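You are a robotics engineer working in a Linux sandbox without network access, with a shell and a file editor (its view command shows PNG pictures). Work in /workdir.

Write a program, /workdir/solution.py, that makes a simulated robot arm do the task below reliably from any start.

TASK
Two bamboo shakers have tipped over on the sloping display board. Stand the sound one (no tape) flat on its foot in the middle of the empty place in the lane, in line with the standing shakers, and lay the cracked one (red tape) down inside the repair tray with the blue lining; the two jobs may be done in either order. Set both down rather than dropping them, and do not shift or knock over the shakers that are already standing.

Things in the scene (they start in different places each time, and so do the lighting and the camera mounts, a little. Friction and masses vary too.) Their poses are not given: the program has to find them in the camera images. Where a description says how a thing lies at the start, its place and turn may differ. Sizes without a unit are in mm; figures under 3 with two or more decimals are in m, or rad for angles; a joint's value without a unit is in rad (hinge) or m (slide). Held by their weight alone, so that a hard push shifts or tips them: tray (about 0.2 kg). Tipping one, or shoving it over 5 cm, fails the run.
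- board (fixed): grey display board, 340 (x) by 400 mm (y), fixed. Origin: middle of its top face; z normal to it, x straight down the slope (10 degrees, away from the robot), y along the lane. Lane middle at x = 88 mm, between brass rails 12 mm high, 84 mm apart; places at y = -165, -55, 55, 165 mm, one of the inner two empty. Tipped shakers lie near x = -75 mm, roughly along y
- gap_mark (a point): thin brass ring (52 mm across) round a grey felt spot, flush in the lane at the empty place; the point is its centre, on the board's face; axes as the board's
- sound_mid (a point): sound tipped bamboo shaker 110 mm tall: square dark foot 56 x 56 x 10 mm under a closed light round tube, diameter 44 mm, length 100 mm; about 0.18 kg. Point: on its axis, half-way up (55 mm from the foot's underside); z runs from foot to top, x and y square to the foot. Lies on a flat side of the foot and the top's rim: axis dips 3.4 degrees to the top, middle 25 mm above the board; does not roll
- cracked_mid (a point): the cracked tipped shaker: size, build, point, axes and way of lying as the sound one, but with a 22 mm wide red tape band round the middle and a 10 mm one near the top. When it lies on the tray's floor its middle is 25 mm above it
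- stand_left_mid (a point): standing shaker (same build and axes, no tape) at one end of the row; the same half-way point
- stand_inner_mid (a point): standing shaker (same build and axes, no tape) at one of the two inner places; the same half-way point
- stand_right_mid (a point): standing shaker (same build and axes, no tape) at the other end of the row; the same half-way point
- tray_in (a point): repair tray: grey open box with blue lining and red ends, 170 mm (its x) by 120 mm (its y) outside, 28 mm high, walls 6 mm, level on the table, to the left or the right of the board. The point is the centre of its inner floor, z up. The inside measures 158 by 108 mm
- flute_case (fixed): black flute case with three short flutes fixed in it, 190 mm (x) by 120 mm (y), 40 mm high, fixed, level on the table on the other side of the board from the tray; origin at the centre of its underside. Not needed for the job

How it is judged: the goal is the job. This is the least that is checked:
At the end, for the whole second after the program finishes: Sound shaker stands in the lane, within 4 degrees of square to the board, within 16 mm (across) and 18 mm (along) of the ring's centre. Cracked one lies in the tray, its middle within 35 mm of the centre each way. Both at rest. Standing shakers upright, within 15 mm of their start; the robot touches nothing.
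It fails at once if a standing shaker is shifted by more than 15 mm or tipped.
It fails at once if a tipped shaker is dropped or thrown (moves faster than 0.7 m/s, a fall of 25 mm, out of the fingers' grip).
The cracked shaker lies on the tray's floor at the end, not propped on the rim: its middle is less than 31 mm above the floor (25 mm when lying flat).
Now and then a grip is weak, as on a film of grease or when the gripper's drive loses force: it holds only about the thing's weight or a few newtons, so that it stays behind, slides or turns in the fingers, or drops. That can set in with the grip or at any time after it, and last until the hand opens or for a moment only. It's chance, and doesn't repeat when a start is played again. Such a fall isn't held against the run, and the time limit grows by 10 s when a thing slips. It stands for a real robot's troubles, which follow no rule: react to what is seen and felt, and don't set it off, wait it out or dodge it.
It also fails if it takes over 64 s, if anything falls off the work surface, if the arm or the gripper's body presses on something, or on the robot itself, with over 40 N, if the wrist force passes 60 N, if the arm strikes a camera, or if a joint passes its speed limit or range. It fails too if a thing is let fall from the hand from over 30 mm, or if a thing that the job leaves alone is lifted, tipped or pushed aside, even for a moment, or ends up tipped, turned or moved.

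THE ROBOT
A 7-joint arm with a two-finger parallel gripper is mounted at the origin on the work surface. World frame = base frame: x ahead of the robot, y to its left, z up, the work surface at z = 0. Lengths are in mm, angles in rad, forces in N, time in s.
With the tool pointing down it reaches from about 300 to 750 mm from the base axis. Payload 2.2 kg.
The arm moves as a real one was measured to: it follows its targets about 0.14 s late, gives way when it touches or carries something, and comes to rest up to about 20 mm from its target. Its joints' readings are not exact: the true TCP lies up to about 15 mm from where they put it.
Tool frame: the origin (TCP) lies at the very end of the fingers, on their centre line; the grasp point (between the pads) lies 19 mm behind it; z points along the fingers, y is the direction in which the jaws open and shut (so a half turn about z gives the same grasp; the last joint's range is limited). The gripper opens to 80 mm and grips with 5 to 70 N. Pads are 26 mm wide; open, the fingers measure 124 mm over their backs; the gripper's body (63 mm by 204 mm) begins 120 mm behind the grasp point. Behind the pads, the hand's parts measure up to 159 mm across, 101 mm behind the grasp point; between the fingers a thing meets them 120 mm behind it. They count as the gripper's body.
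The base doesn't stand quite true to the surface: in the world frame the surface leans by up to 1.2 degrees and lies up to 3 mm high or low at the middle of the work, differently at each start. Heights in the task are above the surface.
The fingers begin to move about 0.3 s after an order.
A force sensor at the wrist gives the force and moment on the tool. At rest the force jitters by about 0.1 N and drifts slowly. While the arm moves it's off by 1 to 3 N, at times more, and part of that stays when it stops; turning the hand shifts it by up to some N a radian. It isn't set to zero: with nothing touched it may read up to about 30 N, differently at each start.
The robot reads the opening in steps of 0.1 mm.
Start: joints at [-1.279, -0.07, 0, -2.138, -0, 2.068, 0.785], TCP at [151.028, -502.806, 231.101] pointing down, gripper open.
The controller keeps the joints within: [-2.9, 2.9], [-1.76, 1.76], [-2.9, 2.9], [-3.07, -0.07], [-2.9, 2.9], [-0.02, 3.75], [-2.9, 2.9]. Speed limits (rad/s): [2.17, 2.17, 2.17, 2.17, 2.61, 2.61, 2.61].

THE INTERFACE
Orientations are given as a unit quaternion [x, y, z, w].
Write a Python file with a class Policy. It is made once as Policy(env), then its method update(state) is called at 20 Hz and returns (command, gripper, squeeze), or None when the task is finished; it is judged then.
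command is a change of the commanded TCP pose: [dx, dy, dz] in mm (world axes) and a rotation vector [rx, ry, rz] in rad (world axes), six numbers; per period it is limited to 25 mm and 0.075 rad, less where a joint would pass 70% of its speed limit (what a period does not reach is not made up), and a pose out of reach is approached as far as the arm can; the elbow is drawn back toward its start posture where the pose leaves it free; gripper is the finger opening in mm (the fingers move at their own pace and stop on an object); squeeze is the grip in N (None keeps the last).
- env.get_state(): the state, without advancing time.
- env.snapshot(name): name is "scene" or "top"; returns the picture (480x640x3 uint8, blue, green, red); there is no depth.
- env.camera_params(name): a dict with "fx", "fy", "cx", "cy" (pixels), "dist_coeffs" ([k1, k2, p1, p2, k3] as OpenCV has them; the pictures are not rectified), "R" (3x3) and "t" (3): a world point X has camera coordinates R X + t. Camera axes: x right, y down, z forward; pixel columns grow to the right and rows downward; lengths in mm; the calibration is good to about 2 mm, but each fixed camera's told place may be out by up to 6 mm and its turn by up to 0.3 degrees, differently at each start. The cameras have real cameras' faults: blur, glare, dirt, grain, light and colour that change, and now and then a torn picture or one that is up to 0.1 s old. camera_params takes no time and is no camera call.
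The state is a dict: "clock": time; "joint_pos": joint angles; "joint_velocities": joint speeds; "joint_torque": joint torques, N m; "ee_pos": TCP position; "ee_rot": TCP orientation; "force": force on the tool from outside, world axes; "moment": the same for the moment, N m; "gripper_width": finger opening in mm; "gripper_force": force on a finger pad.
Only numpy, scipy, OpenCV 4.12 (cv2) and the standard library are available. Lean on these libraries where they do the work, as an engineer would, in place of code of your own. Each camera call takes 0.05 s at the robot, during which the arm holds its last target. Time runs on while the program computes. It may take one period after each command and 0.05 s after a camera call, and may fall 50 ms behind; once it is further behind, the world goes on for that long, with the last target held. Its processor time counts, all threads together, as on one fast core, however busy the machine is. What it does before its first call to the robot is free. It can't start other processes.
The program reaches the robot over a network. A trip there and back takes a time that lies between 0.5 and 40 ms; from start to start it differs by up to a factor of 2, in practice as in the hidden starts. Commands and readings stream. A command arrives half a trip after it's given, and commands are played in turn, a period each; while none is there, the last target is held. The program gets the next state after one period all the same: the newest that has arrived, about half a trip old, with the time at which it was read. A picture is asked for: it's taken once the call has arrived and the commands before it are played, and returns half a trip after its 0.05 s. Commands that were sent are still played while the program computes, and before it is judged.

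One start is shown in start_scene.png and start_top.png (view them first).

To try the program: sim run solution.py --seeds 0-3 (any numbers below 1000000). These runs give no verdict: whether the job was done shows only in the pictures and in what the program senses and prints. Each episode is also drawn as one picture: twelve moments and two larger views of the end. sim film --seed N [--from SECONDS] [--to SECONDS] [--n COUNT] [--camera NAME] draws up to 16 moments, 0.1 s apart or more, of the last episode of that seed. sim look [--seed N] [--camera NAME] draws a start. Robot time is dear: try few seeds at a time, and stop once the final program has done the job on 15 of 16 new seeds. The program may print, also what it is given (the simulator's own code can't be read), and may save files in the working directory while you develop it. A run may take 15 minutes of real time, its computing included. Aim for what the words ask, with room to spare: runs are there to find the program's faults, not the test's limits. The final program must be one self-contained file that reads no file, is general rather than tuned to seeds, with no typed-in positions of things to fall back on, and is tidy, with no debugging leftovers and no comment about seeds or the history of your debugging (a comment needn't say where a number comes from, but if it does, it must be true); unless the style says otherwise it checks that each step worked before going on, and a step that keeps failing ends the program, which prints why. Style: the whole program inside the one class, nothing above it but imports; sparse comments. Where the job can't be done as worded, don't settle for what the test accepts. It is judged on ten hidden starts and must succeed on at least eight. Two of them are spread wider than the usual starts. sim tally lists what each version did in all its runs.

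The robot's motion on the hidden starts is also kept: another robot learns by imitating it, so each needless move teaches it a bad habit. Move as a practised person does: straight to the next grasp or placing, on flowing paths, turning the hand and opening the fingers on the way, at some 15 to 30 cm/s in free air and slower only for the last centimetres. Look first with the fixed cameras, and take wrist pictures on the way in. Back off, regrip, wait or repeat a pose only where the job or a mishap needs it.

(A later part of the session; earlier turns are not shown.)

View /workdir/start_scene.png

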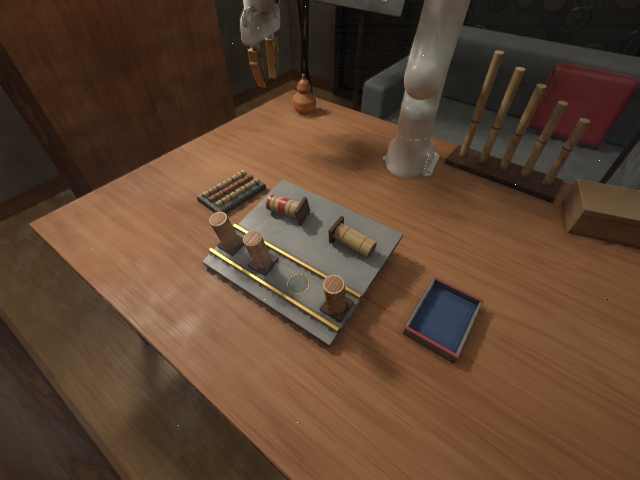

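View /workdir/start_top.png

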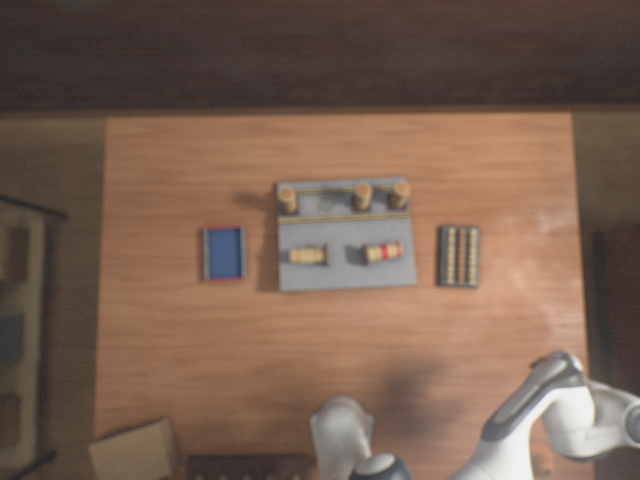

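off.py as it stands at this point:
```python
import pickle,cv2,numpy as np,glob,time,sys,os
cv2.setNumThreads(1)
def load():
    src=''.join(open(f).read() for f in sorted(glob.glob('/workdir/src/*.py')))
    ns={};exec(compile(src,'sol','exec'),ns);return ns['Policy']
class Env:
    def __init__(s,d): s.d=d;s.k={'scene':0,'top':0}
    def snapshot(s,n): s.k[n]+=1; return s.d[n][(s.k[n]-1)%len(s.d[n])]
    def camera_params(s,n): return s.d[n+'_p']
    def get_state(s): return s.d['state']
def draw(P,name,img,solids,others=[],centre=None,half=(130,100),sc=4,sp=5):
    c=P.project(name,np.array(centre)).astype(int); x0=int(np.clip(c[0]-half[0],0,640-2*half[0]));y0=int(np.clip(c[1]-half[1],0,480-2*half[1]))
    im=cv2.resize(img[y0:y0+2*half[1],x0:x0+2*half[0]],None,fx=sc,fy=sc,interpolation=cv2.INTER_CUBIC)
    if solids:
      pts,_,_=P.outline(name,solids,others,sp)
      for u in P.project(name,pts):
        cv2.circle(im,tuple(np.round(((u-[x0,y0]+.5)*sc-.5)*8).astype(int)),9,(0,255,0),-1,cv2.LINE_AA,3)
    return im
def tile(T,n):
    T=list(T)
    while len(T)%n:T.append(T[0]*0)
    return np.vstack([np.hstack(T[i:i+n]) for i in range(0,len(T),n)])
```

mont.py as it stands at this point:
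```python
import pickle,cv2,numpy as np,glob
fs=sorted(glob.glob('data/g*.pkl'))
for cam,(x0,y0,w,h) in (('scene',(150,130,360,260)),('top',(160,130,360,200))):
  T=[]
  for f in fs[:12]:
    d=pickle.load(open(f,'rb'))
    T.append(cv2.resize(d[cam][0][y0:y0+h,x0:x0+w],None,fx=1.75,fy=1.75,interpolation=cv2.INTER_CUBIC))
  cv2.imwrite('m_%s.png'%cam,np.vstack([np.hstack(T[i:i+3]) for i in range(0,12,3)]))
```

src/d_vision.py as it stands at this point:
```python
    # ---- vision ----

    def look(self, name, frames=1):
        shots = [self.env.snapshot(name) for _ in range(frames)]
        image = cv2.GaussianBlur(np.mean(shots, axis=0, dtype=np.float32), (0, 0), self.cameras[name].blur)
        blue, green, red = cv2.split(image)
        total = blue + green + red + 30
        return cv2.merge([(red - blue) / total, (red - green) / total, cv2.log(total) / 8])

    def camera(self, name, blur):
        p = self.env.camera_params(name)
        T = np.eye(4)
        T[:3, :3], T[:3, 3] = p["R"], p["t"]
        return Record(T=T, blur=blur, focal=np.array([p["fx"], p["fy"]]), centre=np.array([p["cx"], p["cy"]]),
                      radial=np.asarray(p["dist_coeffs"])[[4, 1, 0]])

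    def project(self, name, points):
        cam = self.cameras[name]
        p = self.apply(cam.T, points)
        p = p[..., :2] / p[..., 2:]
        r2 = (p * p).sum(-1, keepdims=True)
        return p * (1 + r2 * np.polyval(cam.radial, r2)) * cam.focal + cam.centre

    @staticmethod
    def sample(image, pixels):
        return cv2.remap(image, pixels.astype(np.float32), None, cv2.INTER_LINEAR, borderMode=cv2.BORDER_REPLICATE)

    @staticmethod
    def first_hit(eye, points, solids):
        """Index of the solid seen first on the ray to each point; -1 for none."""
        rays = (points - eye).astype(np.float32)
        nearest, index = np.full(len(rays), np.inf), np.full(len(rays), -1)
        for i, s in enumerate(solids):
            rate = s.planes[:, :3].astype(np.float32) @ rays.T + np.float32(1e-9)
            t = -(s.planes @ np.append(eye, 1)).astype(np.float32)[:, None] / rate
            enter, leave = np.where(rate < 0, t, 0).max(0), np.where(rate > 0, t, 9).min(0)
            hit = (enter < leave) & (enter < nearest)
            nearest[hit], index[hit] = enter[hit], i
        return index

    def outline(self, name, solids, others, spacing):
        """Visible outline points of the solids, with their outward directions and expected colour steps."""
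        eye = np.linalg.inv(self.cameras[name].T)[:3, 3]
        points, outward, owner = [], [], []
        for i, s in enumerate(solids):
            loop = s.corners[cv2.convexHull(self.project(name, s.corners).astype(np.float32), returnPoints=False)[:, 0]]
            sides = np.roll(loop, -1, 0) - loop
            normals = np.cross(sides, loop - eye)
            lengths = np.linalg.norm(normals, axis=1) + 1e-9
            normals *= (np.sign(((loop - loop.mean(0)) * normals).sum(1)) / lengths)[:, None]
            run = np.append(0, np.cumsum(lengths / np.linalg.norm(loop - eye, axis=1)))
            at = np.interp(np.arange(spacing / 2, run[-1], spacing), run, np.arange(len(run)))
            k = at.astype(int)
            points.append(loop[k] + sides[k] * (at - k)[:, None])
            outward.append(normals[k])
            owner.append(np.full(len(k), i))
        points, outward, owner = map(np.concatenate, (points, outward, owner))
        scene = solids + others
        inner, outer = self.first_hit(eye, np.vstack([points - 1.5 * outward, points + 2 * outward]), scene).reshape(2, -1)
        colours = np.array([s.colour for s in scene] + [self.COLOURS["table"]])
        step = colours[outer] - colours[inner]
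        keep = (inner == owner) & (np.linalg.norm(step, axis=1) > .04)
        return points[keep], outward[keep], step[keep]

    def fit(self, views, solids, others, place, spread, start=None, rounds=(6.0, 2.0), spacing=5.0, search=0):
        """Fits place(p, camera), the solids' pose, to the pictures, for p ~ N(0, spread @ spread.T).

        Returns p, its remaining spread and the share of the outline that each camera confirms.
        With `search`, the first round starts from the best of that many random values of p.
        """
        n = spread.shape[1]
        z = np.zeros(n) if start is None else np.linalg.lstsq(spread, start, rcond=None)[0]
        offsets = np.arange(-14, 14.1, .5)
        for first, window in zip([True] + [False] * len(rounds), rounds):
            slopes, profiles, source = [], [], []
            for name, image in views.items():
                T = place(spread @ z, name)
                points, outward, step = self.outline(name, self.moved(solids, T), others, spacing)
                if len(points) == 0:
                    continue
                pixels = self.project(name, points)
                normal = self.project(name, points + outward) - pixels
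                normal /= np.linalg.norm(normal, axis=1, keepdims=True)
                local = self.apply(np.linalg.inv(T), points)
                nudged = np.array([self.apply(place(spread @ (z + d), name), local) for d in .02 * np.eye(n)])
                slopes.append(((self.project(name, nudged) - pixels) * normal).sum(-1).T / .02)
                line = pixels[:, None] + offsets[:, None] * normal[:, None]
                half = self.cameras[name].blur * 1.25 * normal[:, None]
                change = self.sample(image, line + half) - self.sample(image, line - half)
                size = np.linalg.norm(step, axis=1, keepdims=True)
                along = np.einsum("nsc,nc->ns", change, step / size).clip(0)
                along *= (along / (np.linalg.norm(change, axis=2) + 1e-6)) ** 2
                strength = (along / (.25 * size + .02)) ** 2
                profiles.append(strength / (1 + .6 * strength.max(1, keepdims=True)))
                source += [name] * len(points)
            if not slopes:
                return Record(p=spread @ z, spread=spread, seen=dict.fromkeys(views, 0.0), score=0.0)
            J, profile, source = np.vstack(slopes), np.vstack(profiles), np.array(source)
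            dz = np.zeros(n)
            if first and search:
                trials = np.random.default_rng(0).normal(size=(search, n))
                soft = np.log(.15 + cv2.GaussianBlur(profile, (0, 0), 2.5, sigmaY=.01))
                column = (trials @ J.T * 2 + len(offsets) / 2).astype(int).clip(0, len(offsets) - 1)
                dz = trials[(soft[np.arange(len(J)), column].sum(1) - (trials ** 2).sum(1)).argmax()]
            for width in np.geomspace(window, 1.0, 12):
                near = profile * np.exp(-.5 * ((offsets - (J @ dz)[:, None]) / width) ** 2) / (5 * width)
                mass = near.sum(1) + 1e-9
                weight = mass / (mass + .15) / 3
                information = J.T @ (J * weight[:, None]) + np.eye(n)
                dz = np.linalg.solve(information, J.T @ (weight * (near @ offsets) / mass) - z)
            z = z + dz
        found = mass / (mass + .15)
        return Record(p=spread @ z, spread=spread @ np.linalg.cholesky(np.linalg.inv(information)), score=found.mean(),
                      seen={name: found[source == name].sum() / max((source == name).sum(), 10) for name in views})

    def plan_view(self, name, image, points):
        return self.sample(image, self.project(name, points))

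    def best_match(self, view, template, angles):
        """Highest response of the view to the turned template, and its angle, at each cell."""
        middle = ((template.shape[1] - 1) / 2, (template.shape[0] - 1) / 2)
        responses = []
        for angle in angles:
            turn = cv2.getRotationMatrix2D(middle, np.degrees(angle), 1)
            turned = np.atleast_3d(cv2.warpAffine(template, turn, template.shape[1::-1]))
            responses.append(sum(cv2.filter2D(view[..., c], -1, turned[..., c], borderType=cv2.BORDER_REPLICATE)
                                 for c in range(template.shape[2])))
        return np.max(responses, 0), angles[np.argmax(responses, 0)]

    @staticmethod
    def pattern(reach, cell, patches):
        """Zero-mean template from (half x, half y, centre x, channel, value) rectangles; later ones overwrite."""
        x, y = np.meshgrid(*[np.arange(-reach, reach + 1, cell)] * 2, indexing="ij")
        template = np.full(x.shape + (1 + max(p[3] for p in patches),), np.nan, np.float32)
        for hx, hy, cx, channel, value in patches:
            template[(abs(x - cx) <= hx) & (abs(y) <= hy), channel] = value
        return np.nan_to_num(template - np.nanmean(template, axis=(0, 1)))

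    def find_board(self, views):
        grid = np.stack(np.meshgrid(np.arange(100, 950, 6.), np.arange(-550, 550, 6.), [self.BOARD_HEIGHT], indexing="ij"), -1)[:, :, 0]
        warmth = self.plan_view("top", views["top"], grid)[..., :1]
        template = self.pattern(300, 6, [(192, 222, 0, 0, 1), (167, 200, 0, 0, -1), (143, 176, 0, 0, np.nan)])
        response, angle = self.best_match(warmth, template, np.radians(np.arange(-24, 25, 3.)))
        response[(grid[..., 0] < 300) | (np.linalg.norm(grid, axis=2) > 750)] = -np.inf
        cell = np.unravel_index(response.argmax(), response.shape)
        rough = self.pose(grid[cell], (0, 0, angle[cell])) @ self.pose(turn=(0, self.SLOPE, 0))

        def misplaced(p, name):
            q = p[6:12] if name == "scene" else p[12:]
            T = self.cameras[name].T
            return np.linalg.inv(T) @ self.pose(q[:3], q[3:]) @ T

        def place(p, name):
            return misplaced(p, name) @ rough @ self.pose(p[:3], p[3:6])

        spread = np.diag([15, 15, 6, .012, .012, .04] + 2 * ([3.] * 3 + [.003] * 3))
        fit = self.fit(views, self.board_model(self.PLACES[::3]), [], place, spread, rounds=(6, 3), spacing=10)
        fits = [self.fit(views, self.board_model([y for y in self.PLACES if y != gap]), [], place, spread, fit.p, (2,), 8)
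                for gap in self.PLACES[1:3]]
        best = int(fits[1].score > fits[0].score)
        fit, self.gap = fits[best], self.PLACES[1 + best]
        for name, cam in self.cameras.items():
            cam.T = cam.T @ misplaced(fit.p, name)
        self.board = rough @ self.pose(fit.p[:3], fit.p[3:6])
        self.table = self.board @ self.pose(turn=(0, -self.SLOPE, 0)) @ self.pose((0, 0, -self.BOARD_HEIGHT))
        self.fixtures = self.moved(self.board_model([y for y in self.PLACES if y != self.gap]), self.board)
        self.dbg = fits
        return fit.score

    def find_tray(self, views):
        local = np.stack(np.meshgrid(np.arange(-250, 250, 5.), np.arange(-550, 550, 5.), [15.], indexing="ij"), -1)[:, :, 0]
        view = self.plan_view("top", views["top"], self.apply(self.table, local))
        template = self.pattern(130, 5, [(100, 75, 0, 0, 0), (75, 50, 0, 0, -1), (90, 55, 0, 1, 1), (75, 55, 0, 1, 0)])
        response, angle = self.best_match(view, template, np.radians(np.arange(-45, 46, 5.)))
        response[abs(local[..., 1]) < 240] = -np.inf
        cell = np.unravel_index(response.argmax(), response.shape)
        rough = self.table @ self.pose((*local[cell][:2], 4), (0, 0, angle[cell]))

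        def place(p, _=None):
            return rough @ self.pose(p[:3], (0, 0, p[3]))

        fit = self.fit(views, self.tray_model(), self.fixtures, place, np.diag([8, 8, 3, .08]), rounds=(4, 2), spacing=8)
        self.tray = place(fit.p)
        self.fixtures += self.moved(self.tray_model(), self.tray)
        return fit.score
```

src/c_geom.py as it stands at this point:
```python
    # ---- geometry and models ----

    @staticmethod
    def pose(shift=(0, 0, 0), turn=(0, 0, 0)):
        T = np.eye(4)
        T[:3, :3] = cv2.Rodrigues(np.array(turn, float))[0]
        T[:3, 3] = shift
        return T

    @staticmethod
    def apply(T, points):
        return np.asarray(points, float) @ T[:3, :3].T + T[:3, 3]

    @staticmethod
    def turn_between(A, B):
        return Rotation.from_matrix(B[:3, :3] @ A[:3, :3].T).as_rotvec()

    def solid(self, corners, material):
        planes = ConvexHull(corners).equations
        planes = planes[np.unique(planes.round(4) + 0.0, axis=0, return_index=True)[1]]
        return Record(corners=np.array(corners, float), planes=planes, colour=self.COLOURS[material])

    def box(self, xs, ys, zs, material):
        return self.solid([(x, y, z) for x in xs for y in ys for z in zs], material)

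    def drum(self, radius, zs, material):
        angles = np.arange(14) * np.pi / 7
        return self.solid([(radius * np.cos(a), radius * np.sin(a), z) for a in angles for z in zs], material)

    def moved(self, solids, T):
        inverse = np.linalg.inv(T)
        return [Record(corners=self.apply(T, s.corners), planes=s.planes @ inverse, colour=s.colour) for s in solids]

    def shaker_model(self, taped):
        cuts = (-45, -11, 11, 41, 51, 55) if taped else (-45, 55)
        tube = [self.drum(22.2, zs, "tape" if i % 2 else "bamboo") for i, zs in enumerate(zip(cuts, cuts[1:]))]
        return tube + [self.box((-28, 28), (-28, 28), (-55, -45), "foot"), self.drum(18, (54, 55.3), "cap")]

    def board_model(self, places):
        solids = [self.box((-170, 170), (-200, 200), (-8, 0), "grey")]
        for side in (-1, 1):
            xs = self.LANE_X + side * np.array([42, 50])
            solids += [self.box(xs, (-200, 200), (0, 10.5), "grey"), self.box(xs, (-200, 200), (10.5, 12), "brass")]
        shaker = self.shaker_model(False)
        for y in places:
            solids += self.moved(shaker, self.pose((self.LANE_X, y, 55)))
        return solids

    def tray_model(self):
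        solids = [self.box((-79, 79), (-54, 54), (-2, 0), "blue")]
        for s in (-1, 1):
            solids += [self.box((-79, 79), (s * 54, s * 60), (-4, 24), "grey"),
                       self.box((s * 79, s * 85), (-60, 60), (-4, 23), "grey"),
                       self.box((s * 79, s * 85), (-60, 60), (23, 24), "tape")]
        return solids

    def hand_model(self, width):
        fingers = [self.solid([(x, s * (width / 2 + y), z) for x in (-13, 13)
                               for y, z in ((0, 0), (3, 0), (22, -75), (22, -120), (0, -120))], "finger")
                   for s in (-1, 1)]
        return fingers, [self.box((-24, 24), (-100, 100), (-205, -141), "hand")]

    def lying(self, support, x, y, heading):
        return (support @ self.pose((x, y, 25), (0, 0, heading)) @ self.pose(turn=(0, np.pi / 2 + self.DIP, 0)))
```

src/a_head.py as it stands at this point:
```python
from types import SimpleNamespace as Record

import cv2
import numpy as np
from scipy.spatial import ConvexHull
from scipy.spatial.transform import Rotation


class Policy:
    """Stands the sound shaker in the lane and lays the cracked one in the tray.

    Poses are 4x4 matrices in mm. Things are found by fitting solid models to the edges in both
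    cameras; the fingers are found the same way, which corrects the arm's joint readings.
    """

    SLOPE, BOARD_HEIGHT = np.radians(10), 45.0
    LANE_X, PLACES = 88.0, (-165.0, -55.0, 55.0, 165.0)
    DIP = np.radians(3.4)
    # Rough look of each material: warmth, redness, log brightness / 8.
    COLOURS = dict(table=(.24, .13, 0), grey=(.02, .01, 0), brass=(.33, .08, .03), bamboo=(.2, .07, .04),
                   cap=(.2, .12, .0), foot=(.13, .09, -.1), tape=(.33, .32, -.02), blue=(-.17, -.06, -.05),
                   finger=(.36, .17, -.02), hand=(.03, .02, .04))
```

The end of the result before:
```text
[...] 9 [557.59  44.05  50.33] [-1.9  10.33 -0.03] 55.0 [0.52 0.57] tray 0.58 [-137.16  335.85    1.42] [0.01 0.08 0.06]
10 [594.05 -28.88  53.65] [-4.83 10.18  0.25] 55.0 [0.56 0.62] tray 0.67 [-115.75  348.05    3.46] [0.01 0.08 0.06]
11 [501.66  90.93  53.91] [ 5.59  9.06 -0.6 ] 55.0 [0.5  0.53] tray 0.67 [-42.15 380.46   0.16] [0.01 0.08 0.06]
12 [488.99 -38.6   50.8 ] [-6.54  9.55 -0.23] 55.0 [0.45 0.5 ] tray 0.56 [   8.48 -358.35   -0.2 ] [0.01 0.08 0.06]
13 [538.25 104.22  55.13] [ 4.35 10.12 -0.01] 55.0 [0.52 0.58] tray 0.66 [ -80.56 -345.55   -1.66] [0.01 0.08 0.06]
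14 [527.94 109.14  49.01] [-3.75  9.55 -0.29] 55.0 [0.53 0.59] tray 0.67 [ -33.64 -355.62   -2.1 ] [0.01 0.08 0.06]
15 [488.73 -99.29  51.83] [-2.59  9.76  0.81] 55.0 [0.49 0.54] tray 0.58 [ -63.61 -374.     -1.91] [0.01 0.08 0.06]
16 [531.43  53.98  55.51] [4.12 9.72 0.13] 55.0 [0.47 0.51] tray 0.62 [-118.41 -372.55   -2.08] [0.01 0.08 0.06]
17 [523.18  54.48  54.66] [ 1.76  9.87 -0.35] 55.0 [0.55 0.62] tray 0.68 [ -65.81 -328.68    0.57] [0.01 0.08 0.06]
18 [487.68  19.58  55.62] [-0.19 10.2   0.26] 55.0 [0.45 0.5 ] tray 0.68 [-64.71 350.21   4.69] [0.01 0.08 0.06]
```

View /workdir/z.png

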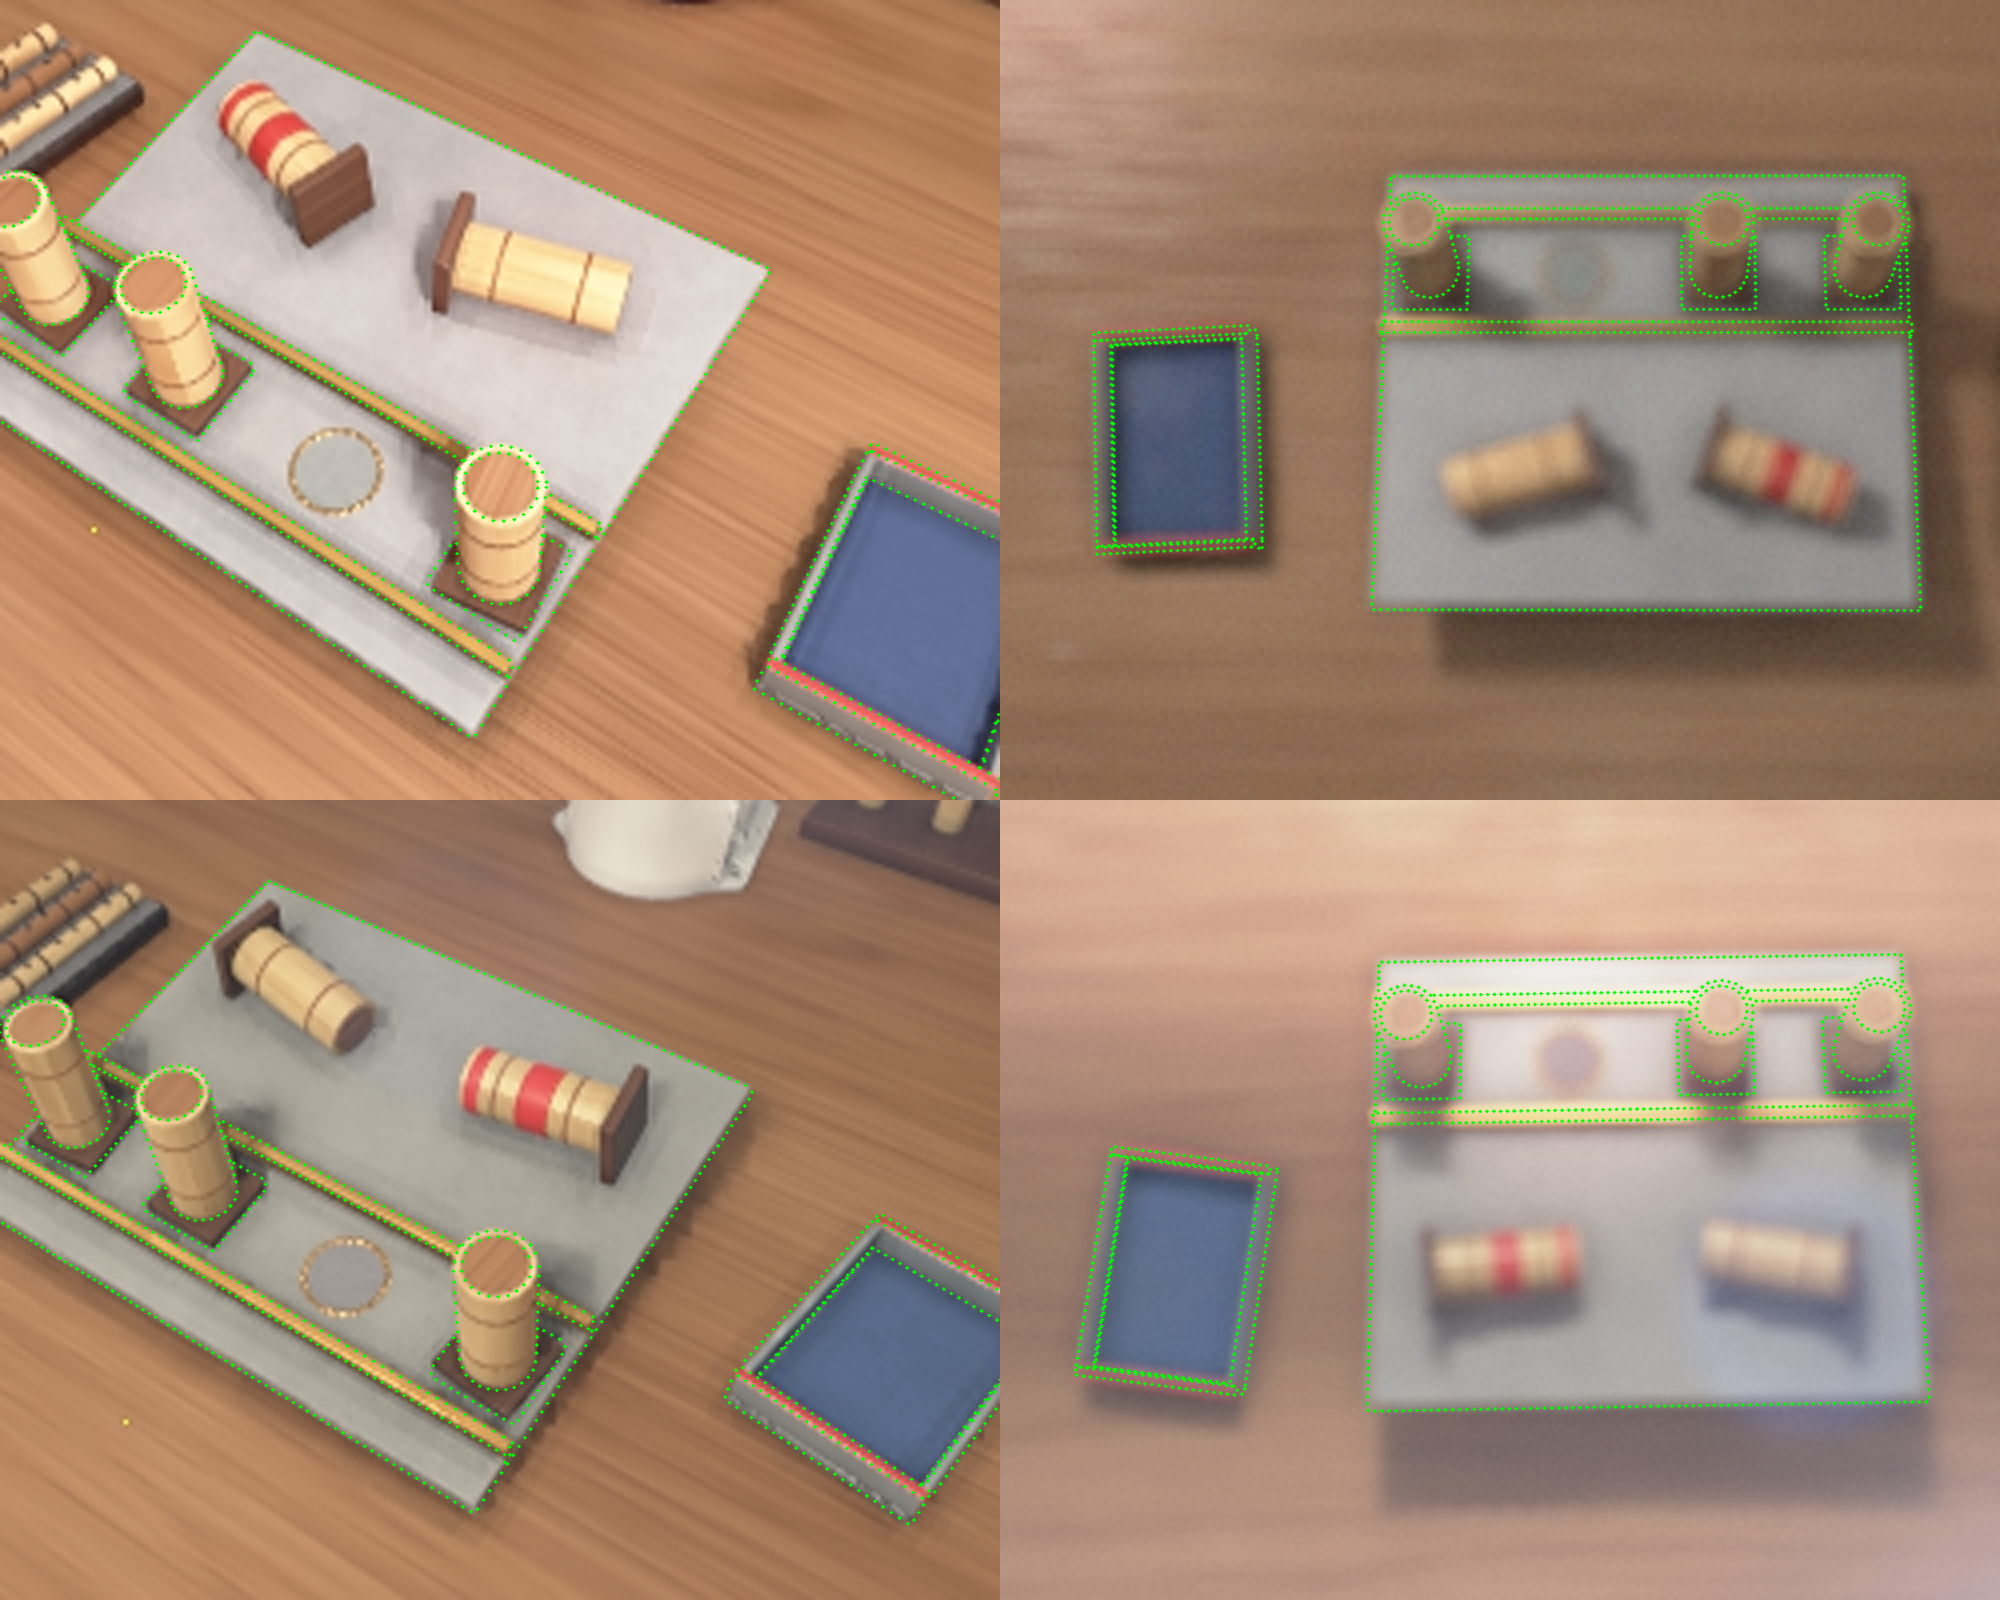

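```bash
cd /workdir; sed -i 's/np.radians(10), 45.0/np.radians(10), 54.0/' src/a_head.py; cat > t2.py <<'E'
from off import *
import off
from multiprocessing import Pool
src=''.join(open(f).read() for f in sorted(glob.glob('/workdir/src/*.py')))
D=[pickle.load(open(f,'rb')) for f in sorted(glob.glob('data/g*.pkl'))]
def ev(rep):
    s=src.replace('np.diag([8, 8, 3, .08])','np.diag([8, 8, 8, .08])')
    for a,b in rep: assert a in s,a; s=s.replace(a,b)
    ns={};exec(s,ns);Pol=ns['Policy'];o=[]
    for d in D:
        P=Pol.__new__(Pol);P.env=Env(d);P.cameras={'scene':P.camera('scene',.8),'top':P.camera('top',1.3)}
        v={n:P.look(n,2) for n in P.cameras};a=P.find_board(v);b=P.find_tray(v)
        from scipy.spatial.transform import Rotation as R
        e=R.from_matrix(P.board[:3,:3]).as_euler('ZYX',degrees=True)
        o.append([a,b,P.board[2,3],e[1],e[2],(np.linalg.inv(P.table)@P.tray)[2,3]])
    return '%s %s %s'%([b for a,b in rep],np.round(np.mean(o,0),3),np.round(np.std(o,0),2))
np.set_printoptions(suppress=True,linewidth=200)
reps=[[]]+[[('[42, 50]',b)] for b in('[42, 48]','[42, 52]','[38, 46]','[40, 48]','[43, 49]')]+[[('(-8, 0)',b)] for b in('(-3, 0)','(-12, 0)','(-16, 0)','(-20, 0)')]+[[('(0, 10.5)','(0, 12)'),('(10.5, 12)',b)] for b in ('(12, 13)','(12, 14)')]+[[('(-4, 24)','(%d, %d)'%(-k,28-k)),('(-4, 23)','(%d, %d)'%(-k,27-k)),('(23, 24)','(%d, %d)'%(27-k,28.9-k))] for k in (2,6,8)]+[[('drum(18',b)] for b in ('drum(17','drum(19')]
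for r in Pool(4).map(ev,reps):print(r)
E
OMP_NUM_THREADS=1 python3 t2.py
```

```text
[] [ 0.573  0.645 55.433  9.828  0.16   8.725] [0.04 0.04 2.48 0.41 0.42 2.51]
['[42, 48]'] [ 0.558  0.645 56.059  9.815  0.207  8.466] [0.04 0.04 2.54 0.41 0.42 2.18]
['[42, 52]'] [ 0.577  0.646 54.552  9.841  0.11   8.797] [0.04 0.04 2.47 0.42 0.41 2.66]
['[38, 46]'] [ 0.545  0.643 57.453  9.762  0.325  8.279] [0.04 0.04 2.63 0.4  0.44 1.77]
['[40, 48]'] [ 0.569  0.643 56.629  9.804  0.245  8.598] [0.04 0.04 2.55 0.41 0.42 2.11]
['[43, 49]'] [ 0.558  0.645 55.624  9.818  0.173  8.592] [0.04 0.04 2.48 0.41 0.42 2.38]
['(-3, 0)'] [ 0.571  0.643 56.691  9.732  0.174  9.236] [0.04 0.04 2.45 0.41 0.41 2.52]
['(-12, 0)'] [ 0.574  0.646 54.418  9.915  0.145  8.236] [0.04 0.04 2.5  0.42 0.42 2.43]
['(-16, 0)'] [ 0.573  0.646 53.418 10.004  0.128  7.828] [0.04 0.04 2.54 0.42 0.43 2.44]
['(-20, 0)'] [ 0.571  0.646 52.418 10.093  0.101  7.429] [0.04 0.04 2.56 0.43 0.43 2.53]
['(0, 12)', '(12, 13)'] [ 0.57   0.645 55.318  9.855  0.149  8.963] [0.04 0.04 2.47 0.41 0.42 2.48]
['(0, 12)', '(12, 14)'] [ 0.571  0.645 55.226  9.87   0.146  9.133] [0.04 0.04 2.48 0.41 0.42 2.52]
['(-2, 26)', '(-2, 25)', '(25, 26)'] [ 0.573  0.633 55.433  9.828  0.16   7.226] [0.04 0.04 2.48 0.41 0.42 2.53]
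['(-6, 22)', '(-6, 21)', '(21, 22)'] [ 0.573  0.64  55.433  9.828  0.16  10.497] [0.04 0.04 2.48 0.41 0.42 2.3 ]
['(-8, 20)', '(-8, 19)', '(19, 20)'] [ 0.573  0.635 55.433  9.828  0.16  12.223] [0.04 0.04 2.48 0.41 0.42 2.16]
['drum(17'] [ 0.577  0.645 55.421  9.825  0.158  8.713] [0.04 0.04 2.49 0.41 0.42 2.54]
['drum(19'] [ 0.57   0.645 55.482  9.811  0.158  8.719] [0.04 0.04 2.5  0.41 0.42 2.52]
```

```bash
cd /workdir; sed -i 's/np.radians(10), 54.0/np.radians(10), 52.0/' src/a_head.py; sed -i 's/\[42, 50\]/[42, 51]/; s/(-8, 0)/(-14, 0)/; s/drum(18/drum(17/' src/c_geom.py; sed -i 's/\[:2\], 4), (0, 0, angle/[:2], 6), (0, 0, angle/; s/np.diag(\[8, 8, 3, .08\])/np.diag([8, 8, 2, .08])/' src/d_vision.py
cat >> src/d_vision.py <<'E'
    def paint(self, name, image, points, colour):
        hull = cv2.convexHull(self.project(name, points).astype(np.float32))
        cv2.fillConvexPoly(image, hull.round().astype(np.int32), tuple(map(float, colour)))

    def without_tipped_shakers(self, name, image):
        area = self.apply(self.board, np.stack(np.meshgrid(np.linspace(-165, 20, 9), np.linspace(-195, 195, 9), [0.]), -1)[:, :, 0])
        empty = image.copy()
        self.paint(name, empty, area.reshape(-1, 3), np.median(self.plan_view(name, image, area), axis=(0, 1)))
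        return empty

    def support(self, point):
        """Frame of the surface under a point."""
        for frame, half in ((self.board, (170, 200)), (self.tray, (82, 57))):
            if (abs(self.apply(np.linalg.inv(frame), point)[:2]) < half).all():
                return frame
        return self.table

    def shaker_guesses(self, changes, taped, frame, centre, reach, upright):
        """Poses on one surface where the pictures differ from the empty scene as a shaker would make them."""
        cell = 5.0
        axes = [np.arange(c - r, c + r + 1, cell) for c, r in zip(centre, reach)]
        local = np.stack(np.meshgrid(*axes, [55. if upright else 25.], indexing="ij"), -1)[:, :, 0]
        view = sum(self.plan_view(name, change, self.apply(frame, local)) for name, change in changes.items())
        ground = np.array(self.COLOURS["grey" if frame is self.board else "blue" if frame is self.tray else "table"])
        parts = [(35, 35, 0, None), (20, 20, 0, "bamboo")] if upright else [
            (70, 40, 0, None), (50, 20, 5, "bamboo"), (5, 28, -50, "foot"), (10, 20, 0, "tape" if taped else "bamboo")]
        template = self.pattern(85, cell, [(hx, hy, cx, c, self.COLOURS[part][c] - ground[c] if part else 0)
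                                           for hx, hy, cx, part in parts for c in range(3)])
        response, angle = self.best_match(view, template, np.radians(np.arange(0, 1 if upright else 360, 15.)))
        guesses = []
        for _ in range(2):
            i = np.unravel_index(response.argmax(), response.shape)
            response[np.linalg.norm(local - local[i], axis=2) < 60] = -np.inf
            if self.support(self.apply(frame, local[i])) is not frame:
                continue
            if upright:
                guesses += [frame @ self.pose(local[i], (0, 0, turn)) for turn in (0, .52, -.52)]
            else:
                guesses += [self.lying(frame, *local[i][:2], angle[i] + turn) for turn in (0, np.pi)]
        return guesses

    def fit_shaker(self, views, shaker, guess, others, sigmas, **options):
        """Fits a shaker near a guess; sigmas are shifts and turns along the guess's own axes."""
        def place(p, _=None):
            return guess @ self.pose(p[:3], p[3:])

        fit = self.fit(views, shaker.solids, others, place, np.diag(sigmas), **options)
        fit.pose = place(fit.p)
        return fit

    def find_shaker(self, views, shaker, fell_at=None):
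        """Looks for a shaker among the tipped ones on the board, or around the point where it fell."""
        other = self.cracked if shaker is self.sound else self.sound
        others = self.fixtures + sum(self.hand_solids(), [])
        covered = sum(self.hand_solids(), [])
        if other.pose is not None:
            others += self.moved(other.solids, other.pose)
            covered += self.moved(other.solids, other.pose)
        changes = {name: views[name] - self.empty[name] for name in views}
        for name, change in changes.items():
            change -= np.median(change[120:360:8, 160:480:8], axis=(0, 1))
            for solid in covered:
                self.paint(name, change, solid.corners, (0, 0, 0))
        if fell_at is None:
            guesses = self.shaker_guesses(changes, shaker.taped, self.board, (-70, 0), (110, 210), False)
        else:
            guesses = [guess for frame in (self.board, self.tray, self.table) for upright in (False, True)
                       for guess in self.shaker_guesses(changes, shaker.taped, frame,
                                                        self.apply(np.linalg.inv(frame), fell_at)[:2], (230, 230), upright)]
        fits = []
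        for guess in guesses:
            loose = 1 if fell_at is None else 3
            sigmas = ((7, 7, 2, .03, .03, .2) if abs(guess[2, 2]) > .8
                      else (2 * loose, 6, 8, .12, .03 * loose, .04 * loose))
            fits.append(self.fit_shaker(views, shaker, guess, others, sigmas, rounds=(4, 2), search=500))
        self.dbg = fits
        return max(fits, key=lambda fit: fit.score, default=None)

E
cat > src/e_tmp.py <<'E'
    def hand_solids(self): return [],[]
    def survey0(P):
        P.cameras={'scene':P.camera('scene',.8),'top':P.camera('top',1.3)}
        v={n:P.look(n,2) for n in P.cameras}
        P.find_board(v);P.find_tray(v)
        P.empty={n:P.without_tipped_shakers(n,v[n]) for n in v}
        P.sound=Record(taped=False,solids=P.shaker_model(False),pose=None);P.cracked=Record(taped=True,solids=P.shaker_model(True),pose=None)
        return v
E
cat > t3.py <<'E'
from off import *
Pol=load();T=[]
np.set_printoptions(precision=2,suppress=True,linewidth=200)
for i,f in enumerate(sorted(glob.glob('data/g*.pkl'))):
    d=pickle.load(open(f,'rb'));P=Pol.__new__(Pol);P.env=Env(d);v=P.survey0()
    for s in (P.cracked,P.sound):
        t=time.process_time();fit=P.find_shaker(v,s);s.pose=fit.pose;t=time.process_time()-t
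        L=np.linalg.inv(P.board)@s.pose
        t2=time.process_time();sc=np.array([f.score for f in P.dbg]);f2=P.find_shaker(v,s,s.pose[:3,3]+[30,40,80]);t2=time.process_time()-t2
        print(i,L[:3,3],L[:3,2],'roll %.2f'%L[2,1],sc,'%.2f %.2f'%(t,t2),'%.1f'%np.linalg.norm(f2.pose[:3,3]-s.pose[:3,3]),np.sort([f.score for f in P.dbg])[::-1][:3])
    if i<12:T+=[draw(P,n,d[n][0],P.moved(P.sound.solids,P.sound.pose)+P.moved(P.cracked.solids,P.cracked.pose),P.fixtures,centre=P.apply(P.board,[-75,0,20]),half=(62,36)) for n in P.cameras]
cv2.imwrite('z.png',tile(T,4))
E
OMP_NUM_THREADS=1 python3 t3.py
```

View /workdir/z.png

```text
0 [-74.49 -85.74  25.71] [ 0.22 -0.97 -0.06] roll 0.00 [0.72 0.42 0.37 0.31] 0.09 0.27 0.3 [0.72 0.44 0.37]
0 [-75.08  84.97  25.2 ] [-0.28  0.96 -0.06] roll -0.00 [0.61 0.45 0.21 0.17] 0.07 0.25 0.8 [0.62 0.43 0.21]
1 [-75.58 -94.96  25.5 ] [-0.26 -0.96 -0.06] roll -0.00 [0.7  0.4  0.31 0.28] 0.09 0.29 0.1 [0.7  0.4  0.31]
1 [-75.15  94.1   25.98] [-0.32  0.94 -0.06] roll -0.00 [0.6  0.45 0.29 0.23] 0.08 0.25 0.8 [0.59 0.43 0.28]
2 [ -74.74 -105.     24.87] [ 0.19 -0.98 -0.06] roll -0.00 [0.7  0.44 0.42 0.37] 0.08 0.27 0.7 [0.69 0.45 0.43]
2 [-75.03  88.57  25.22] [-0.32  0.95 -0.05] roll 0.00 [0.69 0.51 0.28 0.22] 0.07 0.25 0.4 [0.67 0.51 0.28]
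3 [-75.57 -85.1   25.04] [-0.1  -0.99 -0.06] roll -0.00 [0.71 0.39 0.41 0.36] 0.08 0.30 0.4 [0.71 0.43 0.41]
3 [-75.24  94.88  25.25] [-0.31  0.95 -0.05] roll 0.00 [0.66 0.5  0.29 0.24] 0.07 0.25 0.6 [0.66 0.51 0.29]
4 [-75.94  97.96  25.53] [-0.12 -0.99 -0.05] roll -0.00 [0.64 0.39 0.34 0.47] 0.09 0.28 1.0 [0.64 0.48 0.41]
4 [-75.46 -93.95  26.12] [ 0.01  1.   -0.05] roll 0.00 [0.48 0.65 0.29 0.28] 0.08 0.24 1.1 [0.65 0.48 0.32]
5 [-75.45 -97.3   25.08] [-0.33 -0.94 -0.07] roll -0.00 [0.69 0.43 0.39 0.33] 0.09 0.28 0.4 [0.69 0.46 0.4 ]
5 [-74.85  88.51  25.3 ] [-0.25  0.97 -0.06] roll 0.00 [0.64 0.47 0.27 0.23] 0.07 0.25 0.7 [0.63 0.49 0.22]
6 [-75.01 105.33  25.71] [ 0.31 -0.95 -0.07] roll 0.01 [0.62 0.42 0.42 0.32] 0.09 0.28 0.5 [0.63 0.42 0.41]
6 [ -75.19 -102.38   25.52] [-0.11  0.99 -0.05] roll 0.00 [0.59 0.47 0.25 0.18] 0.08 0.29 0.6 [0.59 0.48 0.27]
7 [-75.65 -99.38  25.95] [ 0.06 -1.   -0.06] roll 0.00 [0.67 0.42 0.5  0.37] 0.08 0.27 0.6 [0.67 0.5  0.44]
7 [-75.23  92.38  25.44] [ 0.33  0.94 -0.06] roll -0.00 [0.7  0.47 0.26 0.22] 0.07 0.25 0.9 [0.7  0.48 0.27]
8 [-74.58 -96.47  25.6 ] [ 0.09 -0.99 -0.06] roll 0.01 [0.72 0.45 0.52 0.35] 0.09 0.27 0.2 [0.72 0.51 0.45]
8 [-74.8   98.58  25.48] [ 0.33  0.94 -0.05] roll -0.01 [0.73 0.47 0.28 0.26] 0.08 0.25 0.9 [0.73 0.49 0.28]
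9 [ -75.38 -106.7    25.75] [-0.1  -0.99 -0.06] roll -0.00 [0.68 0.45 0.37 0.28] 0.08 0.28 0.1 [0.68 0.43 0.36]
9 [-75.12  92.09  25.52] [-0.27  0.96 -0.07] roll -0.00 [0.57 0.39 0.19 0.13] 0.07 0.25 0.7 [0.57 0.42 0.22]
10 [ -75.49 -103.19   25.43] [-0.13 -0.99 -0.06] roll -0.01 [0.7  0.42 0.5  0.3 ] 0.09 0.29 0.2 [0.7 0.5 0.4]
10 [-75.3   88.86  25.32] [-0.02  1.   -0.06] roll -0.00 [0.72 0.48 0.31 0.24] 0.07 0.25 0.7 [0.72 0.48 0.33]
11 [ -75.12 -102.19   25.48] [ 0.2  -0.98 -0.06] roll -0.00 [0.65 0.39 0.39 0.29] 0.08 0.28 0.2 [0.65 0.4  0.39]
11 [-74.68  94.33  25.52] [-0.08  1.   -0.06] roll 0.00 [0.58 0.42 0.28 0.29] 0.07 0.25 0.6 [0.58 0.43 0.29]
12 [-75.84  95.62  24.08] [ 0.24 -0.97 -0.06] roll 0.00 [0.56 0.36 0.22 0.32] 0.09 0.28 1.3 [0.56 0.37 0.33]
12 [ -75.24 -100.92   25.37] [ 0.12  0.99 -0.06] roll 0.01 [0.32 0.51 0.18 0.18] 0.07 0.25 0.8 [0.52 0.33 0.18]
13 [-74.19  83.86  25.85] [ 0.01 -1.   -0.07] roll -0.00 [0.66 0.45 0.45 0.34] 0.08 0.27 0.5 [0.66 0.46 0.45]
13 [-74.28 -79.86  25.59] [ 0.06  1.   -0.06] roll -0.00 [0.66 0.47 0.21 0.16] 0.07 0.25 0.4 [0.67 0.51 0.3 ]
14 [-75.56  94.7   24.71] [-0.06 -1.   -0.07] roll -0.00 [0.58 0.36 0.2  0.15] 0.08 0.27 0.4 [0.58 0.37 0.33]
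14 [-73.59 -93.39  25.69] [ 0.33  0.94 -0.05] roll 0.00 [0.3  0.51 0.19 0.12] 0.07 0.25 0.3 [0.51 0.31 0.18]
15 [-74.41  98.    25.71] [ 0.01 -1.   -0.07] roll 0.00 [0.68 0.42 0.34 0.47] 0.09 0.27 0.3 [0.68 0.46 0.42]
15 [ -74.3  -103.78   26.1 ] [-0.17  0.98 -0.06] roll -0.01 [0.47 0.67 0.29 0.3 ] 0.07 0.26 0.9 [0.67 0.58 0.5 ]
16 [ -75.05 -109.15   24.88] [-0.23 -0.97 -0.07] roll -0.00 [0.6  0.4  0.36 0.27] 0.08 0.27 0.3 [0.6  0.38 0.36]
16 [-75.05  83.34  24.79] [-0.21  0.98 -0.06] roll -0.00 [0.57 0.41 0.14 0.15] 0.07 0.25 0.4 [0.57 0.42 0.24]
17 [-75.25  93.33  25.89] [-0.13 -0.99 -0.07] roll -0.00 [0.7  0.45 0.43 0.34] 0.08 0.27 0.3 [0.69 0.47 0.42]
17 [-74.65 -85.65  26.38] [-0.03  1.   -0.06] roll -0.00 [0.67 0.47 0.25 0.19] 0.07 0.25 1.4 [0.67 0.46 0.25]
18 [-73.83 102.56  26.71] [ 0.1  -0.99 -0.06] roll 0.00 [0.63 0.41 0.25 0.34] 0.08 0.27 1.2 [0.64 0.41 0.34]
18 [-73.49 -95.1   26.18] [ 0.19  0.98 -0.05] roll 0.01 [0.56 0.37 0.18 0.2 ] 0.07 0.24 2.7 [0.57 0.37 0.2 ]
```

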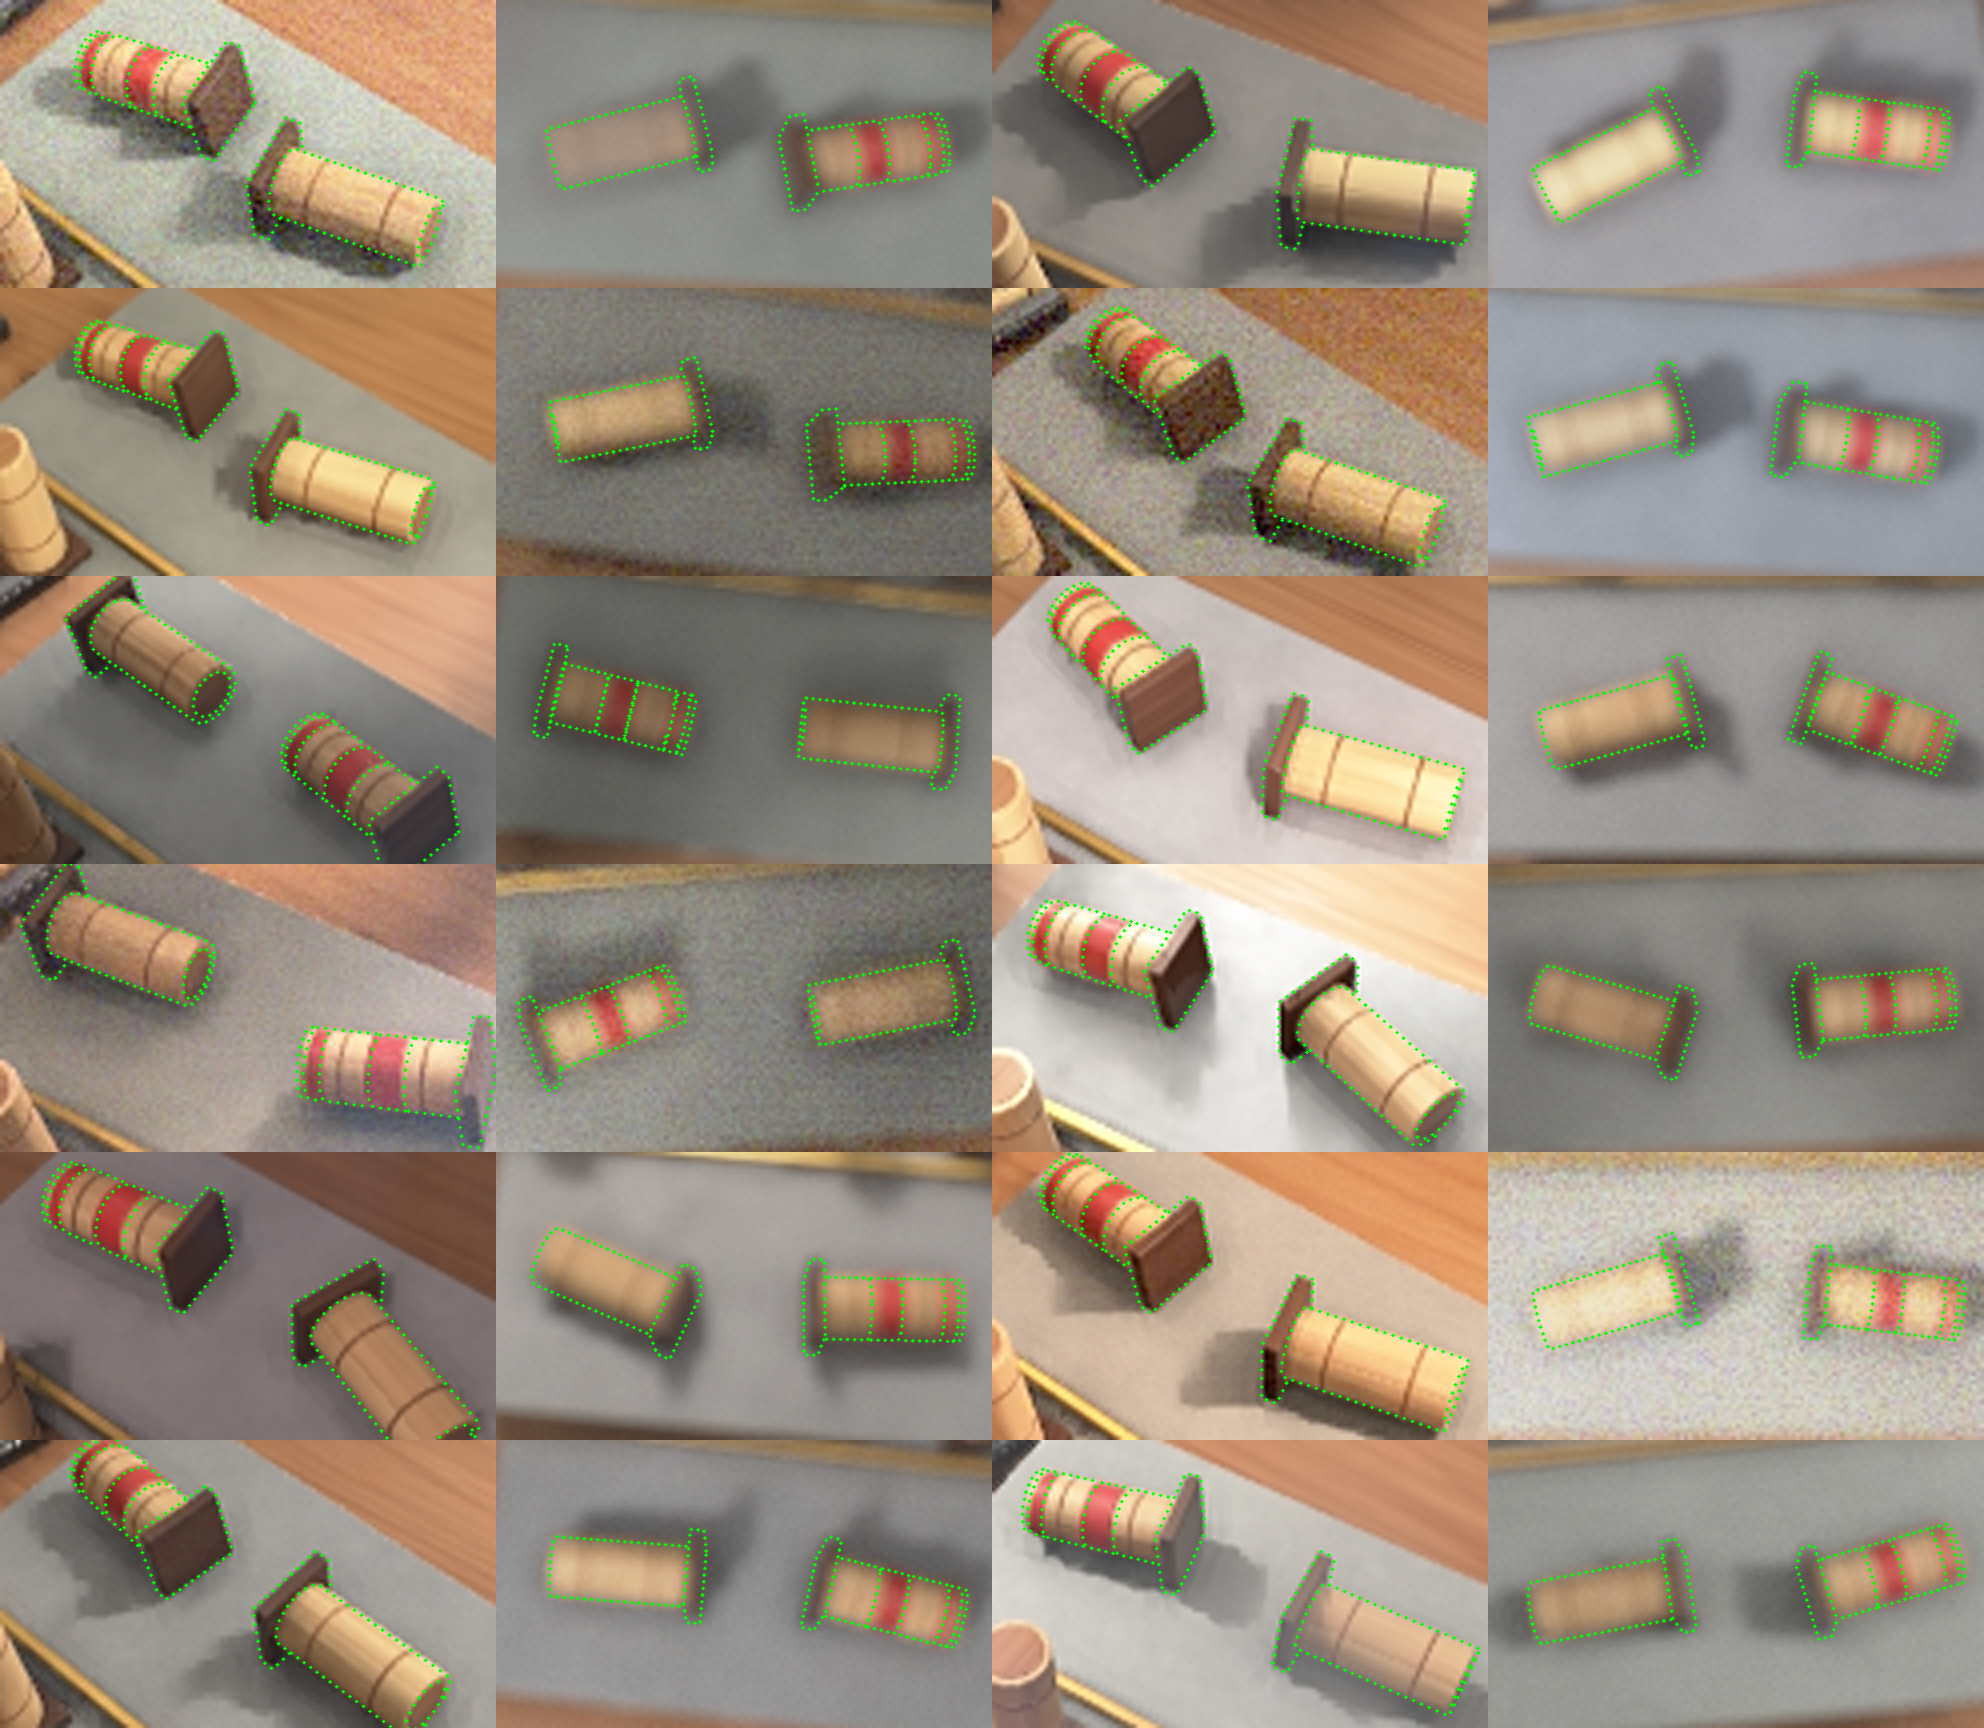

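```bash
cd /workdir; cat > probe_tail.py <<'E'
    def __init__(self, env):
        self.env=env; self.log=[]; self.shots=[]; self.prog=self.run(); self.width=80
    def update(self, st):
        self.state=st
        c=next(self.prog,None)
        if c is None:
            import pickle,os
            n=len([f for f in os.listdir('/workdir/data') if f.startswith('p')])
            pickle.dump(dict(log=self.log,shots=self.shots,first=self.first,scene_p=self.env.camera_params('scene'),top_p=self.env.camera_params('top')),open('/workdir/data/p%03d.pkl'%n,'wb'))
        return c
    def go(self,goal,T,hold=14,shot=True):
        A=self.cmd.copy(); w=self.turn_between(A,goal); n=int(T*20)
        for i in range(1,n+hold+1):
            u=min(1,i/n); s=u**3*(10-15*u+6*u*u)
            N=self.pose(turn=w*s)@A; N[:3,3]=A[:3,3]+s*(goal-A)[:3,3]
            c=np.r_[(N-self.cmd)[:3,3],self.turn_between(self.cmd,N)]; self.cmd=N
            self.log.append((dict(self.state),N))
            yield c,self.width,None
        if shot:self.shots.append(dict(state=self.env.get_state(),scene=self.env.snapshot('scene'),top=self.env.snapshot('top')))
    def run(self):
        st=self.state
        self.first={n:[self.env.snapshot(n) for i in range(2)] for n in('scene','top')}; self.first['state']=st
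        v=self.survey0()
        for s in (self.cracked,self.sound): s.pose=self.find_shaker(v,s).pose
        self.cmd=self.pose(st['ee_pos'],Rotation.from_quat(st['ee_rot']).as_rotvec())
        def G(t,flip=1):
            z=np.array([np.cos(t),0,-np.sin(t)]); y=np.array([0,-1.,0])*flip
            T=np.eye(4);T[:3,:3]=np.c_[np.cross(y,z),y,z];T[:3,3]=11*z;return T
        def best(S,t):
            return min((S@G(t,f) for f in(1,-1)),key=lambda T:-(T[:3,0]@self.cmd[:3,0]))
        up=lambda h:self.pose(self.board[:3,2]*h)
        t=np.radians(38)
        H=best(self.sound.pose,t); g=np.linalg.inv(self.sound.pose)@H
        print('flip',g[1,1])
        yield from self.go(up(100)@H,2.6)
        yield from self.go(up(60)@H,.6)
        self.width=44
        L=self.board@self.pose((88,self.gap,55))@g
        yield from self.go(up(60)@L,2.2)
        self.width=80
        yield from self.go(up(40)@L@self.pose((0,0,-60)),.8)
        H=best(self.cracked.pose,0)
        yield from self.go(up(70)@H,2.2)
E
cat src/*.py probe_tail.py > probe.py; sim run probe.py --seeds 4-5;sim run probe.py --seeds 7; ls pics
```

```text
seed 4: ran (15.15 s, 0.31 s of it while the program computed)
  peaks (forces smoothed over 0.04 s; joint_speed as a share of its limit): {'wrist_N': 0.99, 'joint_speed': 0.7}
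  printed:
    flip 0.9999999999999998
seed 5: ran (14.97 s, 0.32 s of it while the program computed)
  peaks (forces smoothed over 0.04 s; joint_speed as a share of its limit): {'wrist_N': 1.43, 'joint_speed': 0.67}
  printed:
    flip 1.0
seed 4 drawn, picture: /workdir/pics/film_21_4.png
seed 5 drawn, picture: /workdir/pics/film_21_5.png
2 run
seed 7: ran (15.15 s, 0.31 s of it while the program computed)
  peaks (forces smoothed over 0.04 s; joint_speed as a share of its limit): {'wrist_N': 1.93, 'joint_speed': 0.72}
  printed:
    flip 1.0
seed 7 drawn, picture: /workdir/pics/film_22_7.png
1 run
film_21_4.png
film_21_5.png
film_22_7.png
look_1.png
look_10.png
look_11.png
look_12.png
look_13.png
look_2.png
look_3.png
look_4.png
look_5.png
look_6.png
look_7.png
look_8.png
look_9.png
```

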